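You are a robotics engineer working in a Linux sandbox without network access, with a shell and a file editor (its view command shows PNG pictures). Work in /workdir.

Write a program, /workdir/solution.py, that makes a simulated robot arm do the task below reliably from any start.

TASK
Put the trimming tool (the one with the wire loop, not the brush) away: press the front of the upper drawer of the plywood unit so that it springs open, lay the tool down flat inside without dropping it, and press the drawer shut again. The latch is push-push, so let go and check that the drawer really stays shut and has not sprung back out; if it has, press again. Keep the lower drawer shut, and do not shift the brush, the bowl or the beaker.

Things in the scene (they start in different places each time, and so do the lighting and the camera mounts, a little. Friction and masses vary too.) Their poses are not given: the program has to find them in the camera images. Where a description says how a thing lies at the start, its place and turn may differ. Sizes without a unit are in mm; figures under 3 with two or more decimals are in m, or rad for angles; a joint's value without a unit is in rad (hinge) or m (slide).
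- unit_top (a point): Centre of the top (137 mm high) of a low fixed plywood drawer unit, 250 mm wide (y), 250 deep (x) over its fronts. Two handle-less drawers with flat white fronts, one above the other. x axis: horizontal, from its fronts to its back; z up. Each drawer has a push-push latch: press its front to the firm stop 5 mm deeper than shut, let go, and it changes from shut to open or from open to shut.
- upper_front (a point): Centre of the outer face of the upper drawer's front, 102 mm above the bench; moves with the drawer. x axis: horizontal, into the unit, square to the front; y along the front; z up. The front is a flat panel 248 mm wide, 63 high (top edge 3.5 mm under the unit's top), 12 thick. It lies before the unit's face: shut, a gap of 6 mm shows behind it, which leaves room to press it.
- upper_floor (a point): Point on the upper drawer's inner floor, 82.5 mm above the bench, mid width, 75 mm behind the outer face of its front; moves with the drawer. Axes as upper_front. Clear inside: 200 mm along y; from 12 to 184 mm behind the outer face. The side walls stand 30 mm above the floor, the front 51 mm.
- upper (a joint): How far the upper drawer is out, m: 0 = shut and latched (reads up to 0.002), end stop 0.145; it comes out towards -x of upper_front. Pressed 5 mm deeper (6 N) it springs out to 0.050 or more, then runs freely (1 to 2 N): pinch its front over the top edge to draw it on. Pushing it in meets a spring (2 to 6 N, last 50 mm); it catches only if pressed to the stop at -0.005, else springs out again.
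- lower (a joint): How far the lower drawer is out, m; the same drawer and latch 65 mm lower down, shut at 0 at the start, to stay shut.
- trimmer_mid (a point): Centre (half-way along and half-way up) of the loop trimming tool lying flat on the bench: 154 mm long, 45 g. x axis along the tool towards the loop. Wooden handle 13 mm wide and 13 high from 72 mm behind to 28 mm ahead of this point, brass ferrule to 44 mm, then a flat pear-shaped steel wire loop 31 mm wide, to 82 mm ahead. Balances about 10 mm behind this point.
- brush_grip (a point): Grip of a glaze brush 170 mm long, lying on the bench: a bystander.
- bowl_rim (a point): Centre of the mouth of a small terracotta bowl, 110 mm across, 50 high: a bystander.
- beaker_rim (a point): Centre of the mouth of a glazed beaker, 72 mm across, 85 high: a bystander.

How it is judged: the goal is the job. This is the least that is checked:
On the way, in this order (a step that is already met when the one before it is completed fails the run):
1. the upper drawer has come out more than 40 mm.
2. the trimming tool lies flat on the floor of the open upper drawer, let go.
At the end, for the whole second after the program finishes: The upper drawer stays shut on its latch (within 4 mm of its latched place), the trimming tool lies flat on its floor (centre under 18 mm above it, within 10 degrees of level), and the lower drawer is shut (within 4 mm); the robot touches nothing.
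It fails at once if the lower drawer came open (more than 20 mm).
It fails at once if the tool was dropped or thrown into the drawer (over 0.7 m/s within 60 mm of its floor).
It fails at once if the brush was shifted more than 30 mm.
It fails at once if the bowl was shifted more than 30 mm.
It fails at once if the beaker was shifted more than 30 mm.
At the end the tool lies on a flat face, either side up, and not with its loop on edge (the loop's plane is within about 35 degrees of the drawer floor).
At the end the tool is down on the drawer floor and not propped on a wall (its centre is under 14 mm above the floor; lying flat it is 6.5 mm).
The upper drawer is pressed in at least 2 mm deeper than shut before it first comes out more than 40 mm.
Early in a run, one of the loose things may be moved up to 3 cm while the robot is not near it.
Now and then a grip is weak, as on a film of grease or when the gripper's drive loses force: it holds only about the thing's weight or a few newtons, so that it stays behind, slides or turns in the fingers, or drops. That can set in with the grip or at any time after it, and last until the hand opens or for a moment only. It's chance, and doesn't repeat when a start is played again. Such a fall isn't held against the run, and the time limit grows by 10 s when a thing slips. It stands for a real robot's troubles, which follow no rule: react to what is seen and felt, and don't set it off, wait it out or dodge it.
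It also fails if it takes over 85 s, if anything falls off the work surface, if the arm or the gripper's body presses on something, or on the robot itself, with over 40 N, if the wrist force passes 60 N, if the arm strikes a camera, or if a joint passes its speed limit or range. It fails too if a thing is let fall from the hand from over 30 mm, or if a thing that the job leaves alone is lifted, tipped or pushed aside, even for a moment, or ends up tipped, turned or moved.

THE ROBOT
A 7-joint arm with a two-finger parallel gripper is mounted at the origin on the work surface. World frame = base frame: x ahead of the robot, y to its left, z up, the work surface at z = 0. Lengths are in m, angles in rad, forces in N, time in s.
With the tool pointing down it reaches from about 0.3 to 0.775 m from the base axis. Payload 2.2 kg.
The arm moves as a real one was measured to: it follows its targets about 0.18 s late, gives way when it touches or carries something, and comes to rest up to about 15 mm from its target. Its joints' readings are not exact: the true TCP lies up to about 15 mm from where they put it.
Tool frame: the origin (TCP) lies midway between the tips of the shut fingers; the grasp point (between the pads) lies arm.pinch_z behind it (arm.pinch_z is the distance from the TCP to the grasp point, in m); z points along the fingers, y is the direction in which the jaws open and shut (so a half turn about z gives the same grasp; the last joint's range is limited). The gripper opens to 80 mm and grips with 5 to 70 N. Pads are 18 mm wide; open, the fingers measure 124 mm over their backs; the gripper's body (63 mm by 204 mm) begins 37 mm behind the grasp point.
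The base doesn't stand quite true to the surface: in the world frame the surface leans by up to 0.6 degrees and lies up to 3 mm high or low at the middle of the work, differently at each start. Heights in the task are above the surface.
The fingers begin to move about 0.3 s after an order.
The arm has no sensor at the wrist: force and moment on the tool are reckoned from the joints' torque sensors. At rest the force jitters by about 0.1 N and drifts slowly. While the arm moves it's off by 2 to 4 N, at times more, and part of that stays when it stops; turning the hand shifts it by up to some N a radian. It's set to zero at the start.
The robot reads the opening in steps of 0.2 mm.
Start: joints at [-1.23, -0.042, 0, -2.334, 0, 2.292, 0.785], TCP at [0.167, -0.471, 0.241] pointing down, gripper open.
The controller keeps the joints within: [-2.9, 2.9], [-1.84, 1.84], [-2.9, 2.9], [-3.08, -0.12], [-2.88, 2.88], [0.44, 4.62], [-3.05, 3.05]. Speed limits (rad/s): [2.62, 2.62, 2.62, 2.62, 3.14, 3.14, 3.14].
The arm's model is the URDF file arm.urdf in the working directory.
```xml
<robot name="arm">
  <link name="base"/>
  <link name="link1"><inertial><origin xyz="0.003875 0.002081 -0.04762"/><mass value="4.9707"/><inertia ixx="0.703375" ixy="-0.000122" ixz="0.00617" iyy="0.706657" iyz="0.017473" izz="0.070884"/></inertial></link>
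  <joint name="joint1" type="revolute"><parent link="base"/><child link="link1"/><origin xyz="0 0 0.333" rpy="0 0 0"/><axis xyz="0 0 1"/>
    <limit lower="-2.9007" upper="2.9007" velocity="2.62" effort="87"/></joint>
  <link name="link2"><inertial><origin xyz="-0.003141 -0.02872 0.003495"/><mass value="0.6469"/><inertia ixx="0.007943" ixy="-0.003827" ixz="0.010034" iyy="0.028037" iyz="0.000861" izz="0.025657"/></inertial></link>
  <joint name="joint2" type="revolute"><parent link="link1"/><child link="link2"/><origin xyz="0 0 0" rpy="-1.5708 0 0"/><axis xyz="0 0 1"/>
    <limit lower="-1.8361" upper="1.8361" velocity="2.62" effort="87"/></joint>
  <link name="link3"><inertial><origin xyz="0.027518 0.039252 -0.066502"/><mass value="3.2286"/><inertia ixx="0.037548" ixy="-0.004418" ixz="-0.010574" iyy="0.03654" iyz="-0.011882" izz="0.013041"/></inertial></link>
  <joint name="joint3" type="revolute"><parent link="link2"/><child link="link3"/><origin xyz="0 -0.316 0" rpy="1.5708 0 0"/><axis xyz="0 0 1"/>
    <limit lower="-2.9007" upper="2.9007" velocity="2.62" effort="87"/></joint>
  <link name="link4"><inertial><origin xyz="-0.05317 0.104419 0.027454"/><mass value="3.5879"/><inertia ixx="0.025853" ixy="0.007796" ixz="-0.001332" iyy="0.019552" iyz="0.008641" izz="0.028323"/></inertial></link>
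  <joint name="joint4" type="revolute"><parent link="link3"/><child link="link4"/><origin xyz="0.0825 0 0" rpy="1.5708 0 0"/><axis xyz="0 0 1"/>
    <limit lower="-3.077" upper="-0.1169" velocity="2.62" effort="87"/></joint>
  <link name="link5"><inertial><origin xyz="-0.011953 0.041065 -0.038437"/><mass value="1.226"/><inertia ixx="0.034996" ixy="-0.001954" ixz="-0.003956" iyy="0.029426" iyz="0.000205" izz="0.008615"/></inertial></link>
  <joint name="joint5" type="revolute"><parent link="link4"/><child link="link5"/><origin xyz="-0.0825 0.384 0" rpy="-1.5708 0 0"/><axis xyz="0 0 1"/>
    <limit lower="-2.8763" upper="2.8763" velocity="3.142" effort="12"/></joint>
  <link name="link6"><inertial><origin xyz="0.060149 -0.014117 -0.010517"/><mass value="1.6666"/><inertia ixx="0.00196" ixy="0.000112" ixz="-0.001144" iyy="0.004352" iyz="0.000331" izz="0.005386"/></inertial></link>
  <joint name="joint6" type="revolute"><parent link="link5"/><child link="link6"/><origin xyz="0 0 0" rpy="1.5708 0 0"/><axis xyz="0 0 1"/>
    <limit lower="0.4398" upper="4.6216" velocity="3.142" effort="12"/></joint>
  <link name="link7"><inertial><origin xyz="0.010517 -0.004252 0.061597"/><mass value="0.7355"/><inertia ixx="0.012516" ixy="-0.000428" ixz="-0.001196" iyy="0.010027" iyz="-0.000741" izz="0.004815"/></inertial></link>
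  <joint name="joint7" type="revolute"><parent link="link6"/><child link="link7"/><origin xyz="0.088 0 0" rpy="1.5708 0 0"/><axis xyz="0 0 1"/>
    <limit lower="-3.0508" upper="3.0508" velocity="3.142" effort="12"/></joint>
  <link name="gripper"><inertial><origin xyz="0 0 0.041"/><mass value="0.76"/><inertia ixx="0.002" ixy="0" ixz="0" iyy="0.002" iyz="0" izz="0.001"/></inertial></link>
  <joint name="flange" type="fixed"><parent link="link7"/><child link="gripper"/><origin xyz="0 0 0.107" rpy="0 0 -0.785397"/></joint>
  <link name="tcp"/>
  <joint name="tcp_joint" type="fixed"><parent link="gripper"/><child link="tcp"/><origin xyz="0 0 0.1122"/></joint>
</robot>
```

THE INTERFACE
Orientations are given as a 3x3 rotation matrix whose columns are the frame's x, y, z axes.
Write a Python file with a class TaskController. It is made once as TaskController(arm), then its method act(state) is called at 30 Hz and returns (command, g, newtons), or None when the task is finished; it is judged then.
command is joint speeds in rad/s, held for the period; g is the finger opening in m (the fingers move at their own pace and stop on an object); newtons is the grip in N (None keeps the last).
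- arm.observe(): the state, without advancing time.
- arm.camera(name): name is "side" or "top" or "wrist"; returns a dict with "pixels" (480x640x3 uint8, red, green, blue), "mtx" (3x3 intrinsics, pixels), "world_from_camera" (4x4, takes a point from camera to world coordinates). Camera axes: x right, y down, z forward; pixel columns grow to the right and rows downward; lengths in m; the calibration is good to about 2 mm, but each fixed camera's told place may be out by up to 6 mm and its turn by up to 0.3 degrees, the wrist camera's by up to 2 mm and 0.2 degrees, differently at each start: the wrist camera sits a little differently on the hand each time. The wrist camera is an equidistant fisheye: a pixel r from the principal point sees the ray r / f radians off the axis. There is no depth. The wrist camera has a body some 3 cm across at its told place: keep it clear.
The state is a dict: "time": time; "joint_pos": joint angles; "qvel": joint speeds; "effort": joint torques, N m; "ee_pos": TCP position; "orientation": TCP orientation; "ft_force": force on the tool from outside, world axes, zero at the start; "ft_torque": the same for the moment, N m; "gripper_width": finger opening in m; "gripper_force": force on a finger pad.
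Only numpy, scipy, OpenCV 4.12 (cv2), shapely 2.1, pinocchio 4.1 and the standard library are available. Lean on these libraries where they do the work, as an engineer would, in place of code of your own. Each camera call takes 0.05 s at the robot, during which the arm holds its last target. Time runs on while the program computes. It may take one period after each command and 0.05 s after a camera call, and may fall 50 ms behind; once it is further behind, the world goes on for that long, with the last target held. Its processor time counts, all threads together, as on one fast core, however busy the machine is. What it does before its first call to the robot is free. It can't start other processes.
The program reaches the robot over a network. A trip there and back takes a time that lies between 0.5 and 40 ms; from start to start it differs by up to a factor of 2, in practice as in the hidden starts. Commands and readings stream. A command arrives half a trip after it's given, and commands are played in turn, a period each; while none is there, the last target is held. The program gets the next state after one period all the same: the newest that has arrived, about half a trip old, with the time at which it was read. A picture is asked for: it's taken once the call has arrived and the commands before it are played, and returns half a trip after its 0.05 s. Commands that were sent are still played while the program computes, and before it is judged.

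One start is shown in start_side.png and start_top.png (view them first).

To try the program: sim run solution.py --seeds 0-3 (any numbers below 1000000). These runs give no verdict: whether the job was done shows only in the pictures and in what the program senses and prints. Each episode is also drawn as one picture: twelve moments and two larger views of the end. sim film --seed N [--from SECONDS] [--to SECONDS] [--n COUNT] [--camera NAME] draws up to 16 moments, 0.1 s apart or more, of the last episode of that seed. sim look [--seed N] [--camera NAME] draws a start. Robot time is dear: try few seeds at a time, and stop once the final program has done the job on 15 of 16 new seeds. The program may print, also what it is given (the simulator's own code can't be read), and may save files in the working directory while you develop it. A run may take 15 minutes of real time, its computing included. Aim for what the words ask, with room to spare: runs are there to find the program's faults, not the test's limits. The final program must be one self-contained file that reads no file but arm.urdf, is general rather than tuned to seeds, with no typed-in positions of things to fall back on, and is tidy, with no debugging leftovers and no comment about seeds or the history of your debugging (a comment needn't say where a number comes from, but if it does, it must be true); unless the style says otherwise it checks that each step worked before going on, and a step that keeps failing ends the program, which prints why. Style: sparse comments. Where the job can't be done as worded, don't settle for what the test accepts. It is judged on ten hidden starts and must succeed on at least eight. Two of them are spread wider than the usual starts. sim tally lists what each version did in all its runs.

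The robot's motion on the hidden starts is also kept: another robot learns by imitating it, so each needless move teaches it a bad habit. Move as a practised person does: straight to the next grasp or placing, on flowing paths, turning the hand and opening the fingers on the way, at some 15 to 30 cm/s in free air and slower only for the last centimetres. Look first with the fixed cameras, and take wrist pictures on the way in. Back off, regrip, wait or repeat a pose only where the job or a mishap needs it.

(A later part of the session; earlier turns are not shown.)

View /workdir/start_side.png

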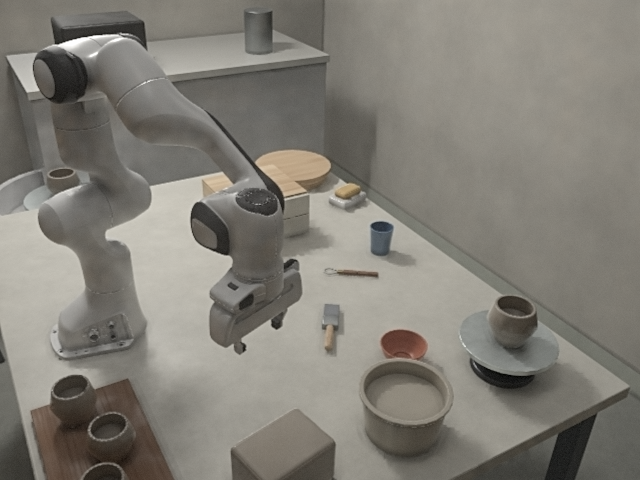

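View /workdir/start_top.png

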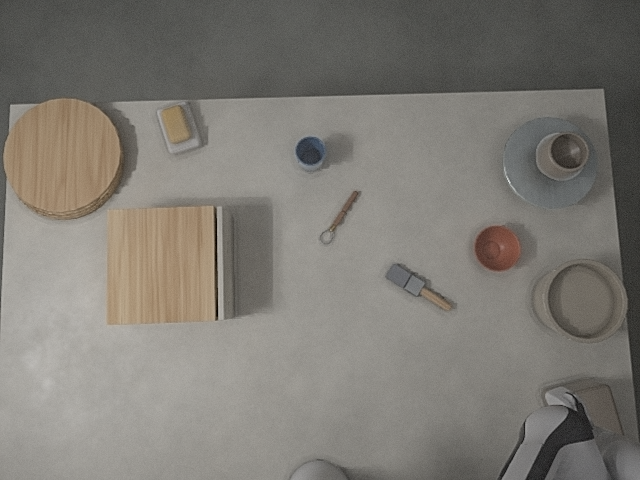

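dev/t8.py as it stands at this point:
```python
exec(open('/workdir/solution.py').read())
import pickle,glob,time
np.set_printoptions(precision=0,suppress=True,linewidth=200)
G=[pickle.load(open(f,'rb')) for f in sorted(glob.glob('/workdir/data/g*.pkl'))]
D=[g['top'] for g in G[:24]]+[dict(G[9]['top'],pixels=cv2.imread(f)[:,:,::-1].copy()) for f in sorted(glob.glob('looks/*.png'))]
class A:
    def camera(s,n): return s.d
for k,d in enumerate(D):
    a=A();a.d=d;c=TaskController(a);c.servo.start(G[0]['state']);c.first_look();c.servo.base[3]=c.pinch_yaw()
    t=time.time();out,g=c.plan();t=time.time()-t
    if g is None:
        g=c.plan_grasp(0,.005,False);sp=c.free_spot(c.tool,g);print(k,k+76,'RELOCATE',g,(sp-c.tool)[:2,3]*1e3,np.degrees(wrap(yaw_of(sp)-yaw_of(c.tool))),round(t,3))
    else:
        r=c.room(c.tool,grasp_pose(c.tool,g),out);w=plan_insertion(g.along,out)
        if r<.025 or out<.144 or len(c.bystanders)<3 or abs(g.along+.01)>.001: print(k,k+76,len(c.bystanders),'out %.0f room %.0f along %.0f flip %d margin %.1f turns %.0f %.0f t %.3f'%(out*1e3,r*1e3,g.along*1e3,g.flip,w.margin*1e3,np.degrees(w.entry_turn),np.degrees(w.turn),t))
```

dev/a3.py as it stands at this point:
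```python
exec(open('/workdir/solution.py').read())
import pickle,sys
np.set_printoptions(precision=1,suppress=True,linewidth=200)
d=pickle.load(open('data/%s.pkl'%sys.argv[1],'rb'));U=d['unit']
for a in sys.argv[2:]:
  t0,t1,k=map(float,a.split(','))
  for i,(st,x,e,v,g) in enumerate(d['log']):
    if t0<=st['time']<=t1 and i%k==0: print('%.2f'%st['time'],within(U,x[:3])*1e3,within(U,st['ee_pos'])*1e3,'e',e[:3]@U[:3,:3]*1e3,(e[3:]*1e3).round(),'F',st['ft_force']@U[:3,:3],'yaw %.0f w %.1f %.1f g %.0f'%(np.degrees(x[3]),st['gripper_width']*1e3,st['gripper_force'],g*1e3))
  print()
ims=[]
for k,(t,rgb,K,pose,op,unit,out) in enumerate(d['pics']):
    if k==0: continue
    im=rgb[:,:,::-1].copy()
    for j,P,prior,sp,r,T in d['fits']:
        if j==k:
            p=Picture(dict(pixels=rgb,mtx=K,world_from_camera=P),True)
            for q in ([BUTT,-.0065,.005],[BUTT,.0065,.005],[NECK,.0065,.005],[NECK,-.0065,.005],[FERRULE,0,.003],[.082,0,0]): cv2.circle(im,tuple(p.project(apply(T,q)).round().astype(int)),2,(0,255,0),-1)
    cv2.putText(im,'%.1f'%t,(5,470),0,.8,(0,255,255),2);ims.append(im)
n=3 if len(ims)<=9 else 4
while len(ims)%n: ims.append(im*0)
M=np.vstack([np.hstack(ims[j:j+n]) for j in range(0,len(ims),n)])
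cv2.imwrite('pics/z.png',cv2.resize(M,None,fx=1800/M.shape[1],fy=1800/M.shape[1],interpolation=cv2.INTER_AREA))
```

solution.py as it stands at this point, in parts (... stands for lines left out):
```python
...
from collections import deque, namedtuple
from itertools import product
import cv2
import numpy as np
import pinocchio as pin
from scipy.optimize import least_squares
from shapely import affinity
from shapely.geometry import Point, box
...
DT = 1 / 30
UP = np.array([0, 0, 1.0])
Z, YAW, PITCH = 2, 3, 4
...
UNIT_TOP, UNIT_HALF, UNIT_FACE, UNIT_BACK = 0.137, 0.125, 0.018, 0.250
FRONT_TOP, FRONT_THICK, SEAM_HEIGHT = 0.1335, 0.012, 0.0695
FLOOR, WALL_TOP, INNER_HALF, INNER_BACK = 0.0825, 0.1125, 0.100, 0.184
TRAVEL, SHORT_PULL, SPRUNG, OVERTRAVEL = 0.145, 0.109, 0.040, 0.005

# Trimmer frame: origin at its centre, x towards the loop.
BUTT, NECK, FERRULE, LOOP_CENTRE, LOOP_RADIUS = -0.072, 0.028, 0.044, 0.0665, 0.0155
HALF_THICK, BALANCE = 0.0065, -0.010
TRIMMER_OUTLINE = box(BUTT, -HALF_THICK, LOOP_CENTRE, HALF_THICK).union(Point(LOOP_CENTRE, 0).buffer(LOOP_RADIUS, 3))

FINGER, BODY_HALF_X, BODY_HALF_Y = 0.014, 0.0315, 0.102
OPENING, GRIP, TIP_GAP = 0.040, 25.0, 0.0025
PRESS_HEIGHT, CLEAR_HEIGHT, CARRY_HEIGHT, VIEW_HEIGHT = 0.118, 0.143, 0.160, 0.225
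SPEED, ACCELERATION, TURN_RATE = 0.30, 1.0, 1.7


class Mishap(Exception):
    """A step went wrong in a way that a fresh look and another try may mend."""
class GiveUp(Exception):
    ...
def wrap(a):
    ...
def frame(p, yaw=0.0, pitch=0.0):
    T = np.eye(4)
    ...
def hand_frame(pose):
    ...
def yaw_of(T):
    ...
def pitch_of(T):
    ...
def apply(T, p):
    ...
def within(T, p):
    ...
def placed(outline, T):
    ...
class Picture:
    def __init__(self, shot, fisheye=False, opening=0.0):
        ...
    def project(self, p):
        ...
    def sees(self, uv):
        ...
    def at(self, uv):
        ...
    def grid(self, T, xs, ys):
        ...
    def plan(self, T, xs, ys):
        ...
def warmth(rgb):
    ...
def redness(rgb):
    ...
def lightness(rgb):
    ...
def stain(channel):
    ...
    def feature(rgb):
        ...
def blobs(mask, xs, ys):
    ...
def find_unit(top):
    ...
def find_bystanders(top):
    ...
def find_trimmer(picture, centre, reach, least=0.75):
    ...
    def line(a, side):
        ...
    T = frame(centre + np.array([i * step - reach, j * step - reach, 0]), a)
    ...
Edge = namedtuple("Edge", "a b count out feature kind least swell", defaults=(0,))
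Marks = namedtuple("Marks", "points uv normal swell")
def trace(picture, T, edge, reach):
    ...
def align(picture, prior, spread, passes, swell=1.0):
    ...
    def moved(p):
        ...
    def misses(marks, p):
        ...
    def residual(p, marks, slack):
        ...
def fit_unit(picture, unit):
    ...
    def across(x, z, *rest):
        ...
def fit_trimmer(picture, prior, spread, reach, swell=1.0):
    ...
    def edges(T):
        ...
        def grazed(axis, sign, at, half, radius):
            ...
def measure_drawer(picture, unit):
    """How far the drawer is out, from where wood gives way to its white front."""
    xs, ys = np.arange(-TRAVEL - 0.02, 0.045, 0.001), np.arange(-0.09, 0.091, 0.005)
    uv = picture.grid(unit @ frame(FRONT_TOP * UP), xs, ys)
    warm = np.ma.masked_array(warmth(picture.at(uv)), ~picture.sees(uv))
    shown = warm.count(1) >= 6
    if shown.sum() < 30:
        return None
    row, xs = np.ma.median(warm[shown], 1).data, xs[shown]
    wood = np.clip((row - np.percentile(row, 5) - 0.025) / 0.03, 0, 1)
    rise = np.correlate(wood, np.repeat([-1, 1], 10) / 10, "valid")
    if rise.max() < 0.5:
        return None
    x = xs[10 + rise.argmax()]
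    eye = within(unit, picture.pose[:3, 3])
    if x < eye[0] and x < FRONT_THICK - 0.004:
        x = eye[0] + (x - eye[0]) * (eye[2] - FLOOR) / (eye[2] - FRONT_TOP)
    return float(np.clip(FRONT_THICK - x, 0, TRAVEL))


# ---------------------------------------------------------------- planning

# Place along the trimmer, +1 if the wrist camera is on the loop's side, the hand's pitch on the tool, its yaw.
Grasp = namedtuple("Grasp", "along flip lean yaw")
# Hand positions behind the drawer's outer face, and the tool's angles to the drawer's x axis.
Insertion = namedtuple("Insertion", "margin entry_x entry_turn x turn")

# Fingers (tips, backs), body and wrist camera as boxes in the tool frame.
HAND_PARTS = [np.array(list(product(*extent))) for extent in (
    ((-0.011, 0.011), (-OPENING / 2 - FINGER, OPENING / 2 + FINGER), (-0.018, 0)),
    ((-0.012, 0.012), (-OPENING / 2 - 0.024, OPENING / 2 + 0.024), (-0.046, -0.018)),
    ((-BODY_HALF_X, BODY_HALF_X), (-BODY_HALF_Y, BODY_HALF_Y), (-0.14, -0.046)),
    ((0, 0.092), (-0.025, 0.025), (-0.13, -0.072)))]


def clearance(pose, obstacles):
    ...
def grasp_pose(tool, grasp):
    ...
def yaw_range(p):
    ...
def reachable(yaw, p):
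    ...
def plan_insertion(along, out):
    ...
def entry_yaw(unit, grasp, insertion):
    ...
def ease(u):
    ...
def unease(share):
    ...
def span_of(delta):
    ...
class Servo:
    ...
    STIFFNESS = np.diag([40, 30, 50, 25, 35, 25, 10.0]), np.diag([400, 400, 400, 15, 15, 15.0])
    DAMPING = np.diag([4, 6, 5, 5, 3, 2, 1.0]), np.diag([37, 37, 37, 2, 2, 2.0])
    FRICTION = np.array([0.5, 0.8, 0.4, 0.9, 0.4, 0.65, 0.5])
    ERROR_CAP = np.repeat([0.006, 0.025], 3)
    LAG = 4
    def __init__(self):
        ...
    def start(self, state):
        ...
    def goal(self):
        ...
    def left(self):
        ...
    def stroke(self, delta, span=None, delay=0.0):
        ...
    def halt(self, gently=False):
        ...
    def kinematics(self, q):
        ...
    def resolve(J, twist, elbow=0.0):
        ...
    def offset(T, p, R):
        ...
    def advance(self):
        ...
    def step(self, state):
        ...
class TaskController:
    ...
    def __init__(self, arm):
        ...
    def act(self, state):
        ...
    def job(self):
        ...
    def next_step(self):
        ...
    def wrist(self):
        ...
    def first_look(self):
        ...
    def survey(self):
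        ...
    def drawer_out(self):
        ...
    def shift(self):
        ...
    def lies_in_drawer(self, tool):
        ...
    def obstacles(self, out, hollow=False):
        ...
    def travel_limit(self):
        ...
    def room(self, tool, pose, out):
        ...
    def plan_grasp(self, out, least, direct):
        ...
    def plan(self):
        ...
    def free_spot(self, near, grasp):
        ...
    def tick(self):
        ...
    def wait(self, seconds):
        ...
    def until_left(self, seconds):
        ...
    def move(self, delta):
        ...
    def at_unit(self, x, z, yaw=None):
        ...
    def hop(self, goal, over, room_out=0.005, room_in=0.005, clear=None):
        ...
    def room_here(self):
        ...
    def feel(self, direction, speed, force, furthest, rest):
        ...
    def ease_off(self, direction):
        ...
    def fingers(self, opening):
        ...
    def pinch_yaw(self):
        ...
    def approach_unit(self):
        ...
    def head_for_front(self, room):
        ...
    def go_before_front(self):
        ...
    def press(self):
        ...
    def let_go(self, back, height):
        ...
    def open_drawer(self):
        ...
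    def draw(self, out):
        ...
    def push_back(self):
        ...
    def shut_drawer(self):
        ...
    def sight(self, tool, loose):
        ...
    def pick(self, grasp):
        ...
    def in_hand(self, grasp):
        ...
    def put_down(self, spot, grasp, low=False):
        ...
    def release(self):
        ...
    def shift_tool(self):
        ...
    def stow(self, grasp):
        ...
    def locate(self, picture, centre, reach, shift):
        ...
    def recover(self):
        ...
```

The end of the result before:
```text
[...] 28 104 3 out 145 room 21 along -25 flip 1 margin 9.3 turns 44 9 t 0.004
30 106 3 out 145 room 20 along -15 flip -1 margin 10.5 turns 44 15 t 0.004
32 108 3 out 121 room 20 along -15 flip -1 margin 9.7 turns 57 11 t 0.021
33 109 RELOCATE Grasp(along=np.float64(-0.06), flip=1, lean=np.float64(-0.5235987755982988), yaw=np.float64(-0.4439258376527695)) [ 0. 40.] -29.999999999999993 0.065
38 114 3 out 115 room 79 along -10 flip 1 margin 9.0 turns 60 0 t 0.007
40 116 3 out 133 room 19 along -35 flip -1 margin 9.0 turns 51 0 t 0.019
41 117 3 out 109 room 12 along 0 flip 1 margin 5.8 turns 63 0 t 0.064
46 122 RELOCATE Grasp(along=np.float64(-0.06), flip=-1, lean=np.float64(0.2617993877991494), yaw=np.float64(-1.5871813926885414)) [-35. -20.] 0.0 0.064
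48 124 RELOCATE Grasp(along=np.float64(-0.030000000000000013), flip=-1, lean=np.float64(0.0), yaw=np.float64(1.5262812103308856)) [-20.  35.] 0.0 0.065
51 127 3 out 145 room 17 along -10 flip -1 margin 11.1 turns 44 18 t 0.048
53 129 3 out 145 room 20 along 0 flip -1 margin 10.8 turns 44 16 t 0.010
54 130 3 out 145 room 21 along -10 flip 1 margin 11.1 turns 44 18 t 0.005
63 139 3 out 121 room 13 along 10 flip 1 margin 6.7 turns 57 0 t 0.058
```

```bash
cd /workdir; python3 - <<'E'
exec(open('dev/ed.py').read())
rep("0.040, 25.0, 0.0025","0.034, 25.0, 0.003")
rep("(-OPENING / 2 - FINGER, OPENING / 2 + FINGER), (-0.018, 0))","(-OPENING / 2 - 0.018, OPENING / 2 + 0.018), (-0.026, 0))")
rep("(-OPENING / 2 - 0.024, OPENING / 2 + 0.024), (-0.046, -0.018))","(-OPENING / 2 - 0.026, OPENING / 2 + 0.026), (-0.046, -0.026))")
save()
E
python3 dev/t8.py | cut -c1-120; for s in 109 114 117 139; do sim run dev/dbg.py --seeds $s; done
```

```text
0 76 3 out 145 room 15 along -35 flip 1 margin 9.0 turns 44 0 t 0.041
4 80 3 out 145 room 19 along -20 flip 1 margin 9.8 turns 44 12 t 0.004
10 86 3 out 109 room 12 along -25 flip 1 margin 9.3 turns 63 9 t 0.033
12 88 3 out 145 room 19 along 15 flip -1 margin 9.2 turns 44 8 t 0.009
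13 89 3 out 145 room 23 along -30 flip 1 margin 9.0 turns 44 6 t 0.009
14 90 3 out 145 room 21 along -10 flip -1 margin 11.1 turns 44 18 t 0.002
16 92 3 out 133 room 21 along -10 flip -1 margin 10.3 turns 51 15 t 0.010
22 98 3 out 145 room 19 along -10 flip -1 margin 11.1 turns 44 18 t 0.003
23 99 3 out 133 room 21 along 10 flip -1 margin 9.0 turns 51 0 t 0.010
28 104 3 out 145 room 21 along -25 flip 1 margin 9.3 turns 44 9 t 0.005
30 106 3 out 145 room 20 along -15 flip -1 margin 10.5 turns 44 15 t 0.004
32 108 3 out 121 room 20 along -15 flip -1 margin 9.7 turns 57 11 t 0.023
33 109 RELOCATE Grasp(along=np.float64(-0.06), flip=1, lean=np.float64(-0.5235987755982988), yaw=np.float64(-0.443925837
38 114 3 out 115 room 79 along -10 flip 1 margin 9.0 turns 60 0 t 0.007
40 116 3 out 133 room 19 along -35 flip -1 margin 9.0 turns 51 0 t 0.018
41 117 3 out 109 room 12 along 0 flip 1 margin 5.8 turns 63 0 t 0.064
46 122 RELOCATE Grasp(along=np.float64(-0.030000000000000013), flip=-1, lean=np.float64(0.0), yaw=np.float64(-1.58718139
48 124 3 out 145 room 11 along -10 flip -1 margin 11.1 turns 44 18 t 0.042
51 127 3 out 145 room 24 along -10 flip -1 margin 11.1 turns 44 18 t 0.004
53 129 3 out 145 room 22 along -10 flip 1 margin 11.1 turns 44 18 t 0.004
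63 139 3 out 121 room 13 along 10 flip 1 margin 6.7 turns 57 0 t 0.059
seed 109: ran (11.21 s, 0.23 s of it while the program computed)
  peaks (forces smoothed over 0.04 s; joint_speed as a share of its limit): {'wrist_N': 7.5, 'joint_speed': 0.76}
  printed:
    0.00 pick [-60.    1.  -30.  -22.7] room 16 out 0
    1.91 fit_trimmer [ 519.9 -265.1    6.5  -21.9    0. ] -> [ 516.9 -266.    20.2  -21.9   -0. ] 2
    2.85 fit_trimmer [ 516.9 -266.    20.2  -21.9   -0. ] -> [ 510.7 -265.7   17.7  -22.3   -0. ] 2
    4.23 gripped [ 455.1 -242.8   17.5] 0.012717 [ 0.1 -0.1  1.2]
    6.00 feel True at [-395.3   55.9   17.9] F [-0.8 -1.2 -6.1]
    7.97 unit [540.7 190.3   0.   85.   -0. ] None
    8.92 unit [540.7 190.3   0.   85.   -0. ] None
    9.40 unit [540.7 190.3   0.   85.   -0. ] None
    Stopped: the wrist camera cannot make out the drawer unit
    slow [(0.0, 0.31)]
    saved r_541_190
seed 109 drawn, picture: /workdir/pics/film_36_109.png
1 run
seed 114: ran (24.62 s, 0.07 s of it while the program computed)
  peaks (forces smoothed over 0.04 s; joint_speed as a share of its limit): {'wrist_N': 15.05, 'joint_speed': 0.44}
  printed:
    3.25 unit [634.  123.3   0.   96.5  -0. ] [654.8 122.7   7.1  97.4   0.5]
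    5.20 feel True at [ -4.4   0.7 118.7] F [14.6 -1.6 -0.7]
    6.30 drawer 0.049999999999999864
    7.12 survey [  1.9 -29.8   0.   -0.    0. ] {'beaker': 6, 'bowl': 0, 'brush': 0}
    8.80 survey [ 0.  -0.3  0.   0.1  0. ] {'beaker': 0, 'bowl': 1, 'brush': 1}
    8.97 pick [-10.    1.    0.  -70.9] room 45 out 109
    10.94 fit_trimmer [ 451.1 -323.7   13.6  -70.7    0. ] -> [ 451.3 -324.9   11.4  -70.9   -0. ] 2
    11.66 fit_trimmer [ 451.3 -324.9   11.4  -70.9   -0. ] -> [ 450.5 -320.2    8.7  -69.9   -0. ] 2
    13.04 gripped [ 447.8 -310.1    6.4] 0.012874 [-0.7 -0.7 -1.2]
    15.54 fit_trimmer [10.   0.   3.5  0.  -0. ] -> [10.   0.1  3.7 -0.  -0.6] 1
    18.23 feel True at [-26.3   0.8  84.8] F [-0.1 -2.1 -3. ]
    19.16 fit_trimmer [655.6 107.2  95.8  97.4  -0. ] -> [657.6 104.1  95.8  97.2  -1.3] 2
    21.91 feel True at [  1.9  -3.6 119.2] F [12.   3.3  1.1]
    23.24 drawer 0.0
    23.2 s: the tool is put away and the drawer stays shut
    slow [(0.0, 0.13)]
    saved r_634_123
seed 114 drawn, picture: /workdir/pics/film_37_114.png
1 run
seed 117: ran (28.22 s, 0.22 s of it while the program computed)
  peaks (forces smoothed over 0.04 s; joint_speed as a share of its limit): {'wrist_N': 15.23, 'joint_speed': 0.51}
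  printed:
    0.00 pick [-10.    1.    0.  -70.8] room 44 out 0
    2.47 fit_trimmer [ 482.7 -153.5    6.5  -69.6    0. ] -> [ 483.  -155.1   11.2  -69.4   -0. ] 2
    3.18 fit_trimmer [ 483.  -155.1   11.2  -69.4   -0. ] -> [ 482.2 -151.5   10.4  -69.3   -0. ] 2
    4.57 gripped [ 479.3 -141.4    7.4] 0.012874 [-0.7 -0.8 -0.6]
    6.47 feel True at [-129.   258.5    6.3] F [ -0.6  -4.4 -13.5]
    8.13 unit [634.6  60.    0.   85.   -0. ] [648.7  49.1   7.   86.7   0.4]
    10.02 feel True at [ -9.5   0.8 118.8] F [12.6 -2.1  0.1]
    11.12 drawer 0.05299999999999987
    11.90 survey [0. 0. 0. 0. 0.] {'beaker': 3, 'bowl': 1, 'brush': 0}
    13.62 feel True at [-139.8    3.7  117.4] F [-5.5 -4.2 -0. ]
    13.88 survey [0. 0. 0. 0. 0.] {'beaker': 1, 'bowl': 0, 'brush': 0}
    14.07 pick [-10.    1.    0.  -70.8] room 27 out 145
    15.43 fit_trimmer [372.5 -61.7  13.5 -71.3   0. ] -> [370.5 -60.1   7.6 -71.2  -0. ] 2
    16.38 fit_trimmer [370.5 -60.1   7.6 -71.2  -0. ] -> [370.9 -56.   10.1 -70.9   0. ] 2
    17.77 gripped [368.  -46.4   6.3] 0.012874 [-0.4 -0.1  0.2]
    19.63 fit_trimmer [10.   0.   3.5  0.  -0. ] -> [ 9.   0.   3.6  0.1 -0.5] 1
    21.92 feel True at [-58.7   0.2  85.3] F [-1.1 -0.2 -4.1]
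    22.85 fit_trimmer [648.   -1.2  96.3  68.7  -0. ] -> [648.3  -2.5  98.4  68.3  -0.9] 2
    25.49 feel True at [ -5.2  -3.5 120.8] F [12.2  2.3 -0.1]
    26.82 drawer 0.0
    26.8 s: the tool is put away and the drawer stays shut
    slow [(0.0, 0.28)]
    saved r_635_060
seed 117 drawn, picture: /workdir/pics/film_38_117.png
1 run
seed 139: ran (30.29 s, 0.18 s of it while the program computed)
  peaks (forces smoothed over 0.04 s; joint_speed as a share of its limit): {'wrist_N': 16.8, 'joint_speed': 0.42}
  printed:
    3.20 unit [565.9 159.3   0.   76.5  -0. ] [570.  158.6   7.6  77.9   0.6]
    5.07 feel True at [ -9.2   0.5 119.2] F [12.7 -2.  -2.6]
    6.17 drawer 0.049999999999999864
    6.99 survey [-17.6  18.5   0.   -0.3   0. ] {'beaker': 1, 'bowl': 2, 'brush': 0}
    7.62 survey [-0.1  0.4  0.   0.   0. ] {'beaker': 0, 'bowl': 0, 'brush': 0}
    7.81 pick [-10.    1.    0.  -62.4] room 56 out 50
    8.95 fit_trimmer [485.5 -31.4  14.1 -61.4   0. ] -> [486.3 -32.1  16.1 -61.5  -0. ] 2
    9.68 fit_trimmer [486.3 -32.1  16.1 -61.5  -0. ] -> [484.6 -28.8  15.  -61.1  -0. ] 2
    11.07 gripped [480.3 -19.6  11.7] 0.012717 [-0.6 -0.5 -0.2]
    12.71 feel True at [-271.5   75.8    1.2] F [  0.3  -3.4 -13.7]
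    15.04 survey [ 0.2 -1.2  0.  -1.3 -0. ] {'beaker': 0, 'bowl': 0, 'brush': 0}
    16.77 feel True at [-139.1    2.2  116.4] F [-5.5 -1.5  0.7]
    17.03 survey [ 0.6  0.2  0.  -0.3  0. ] {'beaker': 0, 'bowl': 0, 'brush': 0}
    17.23 pick [-10.    1.    0.  -63.9] room 40 out 145
    18.27 fit_trimmer [ 445.2 -102.6   14.1  -63.     0. ] -> [ 445.8 -103.4   15.9  -63.4   -0. ] 2
    18.96 fit_trimmer [ 445.8 -103.4   15.9  -63.4   -0. ] -> [ 444.8 -100.1   15.   -62.7   -0. ] 2
    20.32 gripped [440.8 -91.2  11.6] 0.012717 [-0.6 -0.  -0.1]
    22.02 fit_trimmer [10.   0.   3.5  0.  -0. ] -> [9.2 0.8 3.5 0.1 0. ] 1
    24.05 feel True at [-58.6   0.3  91.1] F [ 0.3 -0.4 -4.4]
    24.98 fit_trimmer [561.1 110.5 102.8  59.9  -0. ] -> [561.5 108.9 102.   59.3  -1.8] 2
    27.54 feel True at [ -5.7  -0.5 121. ] F [12.9 -0.9 -4.5]
    28.88 drawer 0.0
    28.9 s: the tool is put away and the drawer stays shut
    slow [(0.0, 0.17), (7.3, 0.06), (7.8, 0.12)]
    saved r_566_159
seed 139 drawn, picture: /workdir/pics/film_39_139.png
1 run
```

```bash
cd /workdir; python3 dev/a3.py r_635_060 5.2,6.9,2; python3 dev/a3.py r_541_190 5.3,6.2,2
```

View /workdir/pics/z.png

View /workdir/pics/film_37_114.png

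```text
5.20 [-154.9  217.7   24.7] [-185.5  178.6   23. ] e [2.4 2.2 0.9] [0. 1. 2.] F [-1.2 -0.1 -0.3] yaw -70 w 12.9 25.0 g 0
5.27 [-145.4  230.1   24.8] [-177.5  189.1   24. ] e [2.3 2.  0.2] [0. 1. 1.] F [-1.7  1.3 -0.6] yaw -70 w 12.9 25.0 g 0
5.33 [-136.4  242.    24.9] [-168.4  200.3   24.8] e [ 2.1  2.3 -0.3] [ 1.  2. -0.] F [-1.  -1.5  0.1] yaw -70 w 13.0 8.0 g 0
5.40 [-128.   252.8   25. ] [-158.6  212.    25.3] e [ 1.6  2.7 -0.6] [ 1.  3. -1.] F [-1.5  0.6  0.3] yaw -71 w 13.0 8.0 g 0
5.47 [-120.9  262.1   22.7] [-148.8  224.    25.4] e [ 1.1  2.9 -0.7] [ 1.  3. -2.] F [-0.3  1.7 -0.4] yaw -71 w 13.0 8.0 g 0
5.53 [-115.2  269.5   18.4] [-139.4  236.    25.3] e [ 0.8  2.7 -0.4] [ 0.  2. -3.] F [-0.3 -0.  -0.2] yaw -71 w 13.0 8.0 g 0
5.60 [-111.5  274.3   14.3] [-131.1  247.3   24.4] e [0.8 2.3 0.2] [ 0.  0. -3.] F [-0.9  0.1  1.2] yaw -71 w 13.0 8.0 g 0
5.67 [-110.1  276.1   11.8] [-124.2  257.4   21.8] e [1.2 1.7 0.8] [-0. -2. -3.] F [-0.5  0.7  1.1] yaw -71 w 13.0 8.0 g 0
5.73 [-110.1  276.1   10.8] [-118.9  265.9   18.3] e [1.8 0.9 0.7] [-1. -4. -4.] F [-0.4  1.1  0.3] yaw -71 w 13.0 8.0 g 0
5.80 [-110.1  276.1    9.6] [-115.5  272.    15.6] e [ 2.4  0.1 -0.3] [-1. -6. -4.] F [-0.4  1.6 -0.8] yaw -71 w 13.0 8.0 g 0
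5.87 [-110.1  276.1    8.2] [-113.8  275.2   14.1] e [ 2.6 -0.5 -1.3] [-1. -6. -3.] F [-0.5  1.2 -1.2] yaw -71 w 13.0 8.0 g 0
5.93 [-110.1  276.2    6.7] [-112.9  276.1   13.5] e [ 2.4 -0.5 -2.2] [-1. -3. -2.] F [-0.8  1.7  0. ] yaw -71 w 13.0 8.0 g 0
6.00 [-110.1  276.2    5.1] [-112.2  276.1   12.7] e [ 2.  -0.2 -2.7] [-0. -1. -2.] F [-0.9  1.4  0.3] yaw -71 w 13.0 8.0 g 0
6.07 [-110.1  276.2    3.5] [-111.5  276.4   11.3] e [ 1.3 -0.3 -2.8] [-0.  0. -1.] F [-1.1  1.1  0.6] yaw -71 w 13.0 8.0 g 0
6.13 [-110.   276.2    1.9] [-110.8  277.2    9.3] e [ 0.7 -1.1 -2.3] [-0. -1. -2.] F [-1.3  1.4 -0.1] yaw -71 w 13.0 8.0 g 0
6.20 [-110.   276.2    0.2] [-110.4  277.9    7. ] e [ 0.3 -1.8 -1.5] [-0. -3. -2.] F [-0.8  1.5  0.1] yaw -71 w 13.0 8.0 g 0
6.27 [-110.   276.2   -1.4] [-110.4  278.2    4.8] e [ 0.3 -2.1 -0.9] [-1. -5. -2.] F [-1.5  0.6  0.2] yaw -71 w 13.0 8.0 g 0
6.33 [-110.   276.2   -3.1] [-110.4  278.     2.7] e [ 0.3 -1.9 -0.5] [-1. -5. -1.] F [-1.   0.9  0.4] yaw -71 w 13.0 8.0 g 0
6.40 [-110.   276.2   -4.8] [-110.4  277.5    1. ] e [ 0.4 -1.3 -0.4] [-1. -5. -1.] F [-0.6  1.4 -0.4] yaw -71 w 13.0 8.0 g 0
6.47 [-110.   276.2   -5.2] [-110.5  276.9   -0.3] e [ 0.5 -0.7 -0.8] [-1. -4. -1.] F [ 0.4  5.2 14. ] yaw -71 w 13.0 8.0 g 34
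6.53 [-110.   276.2   -3.2] [-110.5  276.2   -0.2] e [ 0.5  0.  -2.5] [-0. -1. -1.] F [-0.6  3.8  7.7] yaw -71 w 13.0 8.0 g 34
6.60 [-110.   276.2   -1.1] [-110.5  275.7   -0.1] e [ 0.6  0.5 -4.2] [ 0.  1. -1.] F [-0.2  2.3  2.5] yaw -71 w 13.0 8.0 g 34
6.67 [-110.   276.2   -0.8] [-110.5  275.7   -0.1] e [ 0.6  0.5 -4.4] [ 0.  1. -1.] F [-0.4  1.6  1.2] yaw -71 w 13.0 8.0 g 34
6.73 [-110.   276.2   -0.8] [-110.5  275.7   -0.1] e [ 0.5  0.5 -3.1] [ 0.  1. -1.] F [-0.4  1.5  1.3] yaw -71 w 13.0 8.0 g 34
6.80 [-110.   276.2   -0.8] [-110.5  275.7   -0.1] e [ 0.5  0.5 -1.6] [ 0.  1. -1.] F [-0.4  1.5  1.4] yaw -71 w 13.0 8.0 g 34
6.87 [-110.   276.2   -0.8] [-110.5  275.8   -0.2] e [ 0.5  0.4 -0.9] [ 0.  1. -1.] F [-0.5  1.4  0.2] yaw -71 w 16.3 0.0 g 34

5.33 [-375.8   38.    25.9] [-404.1   63.9   28.7] e [ 27.4 -25.9   2.1] [  423.  -196. -1297.] F [-2.5  1.1 -0.1] yaw -53 w 12.9 8.0 g 0
5.40 [-375.8   38.    24.3] [-401.6   61.1   29. ] e [ 25.5 -23.1   0.1] [  434.  -192. -1313.] F [-3.4  0.1  1.5] yaw -53 w 12.9 8.0 g 0
5.47 [-375.8   38.    22.7] [-399.2   58.8   28.6] e [ 23.3 -20.9  -0.9] [  440.  -186. -1320.] F [-2.5  0.6  0.3] yaw -53 w 12.9 8.0 g 0
5.53 [-375.8   38.    21.1] [-397.1   57.6   27.1] e [ 21.3 -19.7  -0.9] [  442.  -182. -1325.] F [-1.5  0.6  0.2] yaw -53 w 12.9 8.0 g 0
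5.60 [-375.8   38.    19.5] [-395.8   57.2   24.9] e [ 20.  -19.2  -0.2] [  443.  -179. -1327.] F [-1.2 -0.2  0.6] yaw -53 w 12.9 8.0 g 0
5.67 [-375.8   38.    17.8] [-395.3   57.1   22.4] e [ 19.5 -19.1   0.7] [  441.  -178. -1328.] F [-1.5 -0.5  0.7] yaw -53 w 12.9 8.0 g 0
5.73 [-375.8   38.    16.2] [-395.1   56.9   19.9] e [ 19.4 -19.    1.6] [  439.  -177. -1327.] F [-1.4 -0.4  1.2] yaw -53 w 12.9 8.0 g 0
5.80 [-375.8   38.    14.5] [-395.1   56.6   17.9] e [ 19.3 -18.6   2. ] [  435.  -176. -1324.] F [-2.4  2.9 10. ] yaw -53 w 12.9 9.2 g 0
5.87 [-375.8   38.    12.8] [-395.3   56.1   17.9] e [ 19.5 -18.1   0.3] [  434.  -174. -1320.] F [-1.4  1.5  4.4] yaw -53 w 12.9 8.7 g 0
5.93 [-375.8   38.    11.2] [-395.3   56.    17.9] e [ 19.5 -18.1  -1.3] [  432.  -172. -1317.] F [-1.2  1.2  4.3] yaw -53 w 12.9 8.6 g 0
6.00 [-375.8   38.    10.9] [-395.3   55.9   17.9] e [ 19.6 -17.9  -2.9] [  430.  -170. -1313.] F [-1.8  1.7  6. ] yaw -53 w 12.9 8.7 g 34
6.07 [-375.8   38.    13.9] [-395.5   55.5   17.8] e [ 19.7 -17.5  -4.6] [  427.  -168. -1307.] F [-1.5  2.6  6.9] yaw -53 w 12.9 8.7 g 34
6.13 [-375.8   38.    16.8] [-395.6   55.1   17.9] e [ 19.8 -17.1  -6.3] [  424.  -166. -1302.] F [-1.8  1.8  4.7] yaw -53 w 12.9 8.5 g 34
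6.20 [-375.8   38.    17.4] [-395.6   55.1   17.9] e [ 19.8 -17.1  -6.2] [  424.  -166. -1302.] F [-1.8  1.9  4.9] yaw -53 w 12.9 8.5 g 34
```

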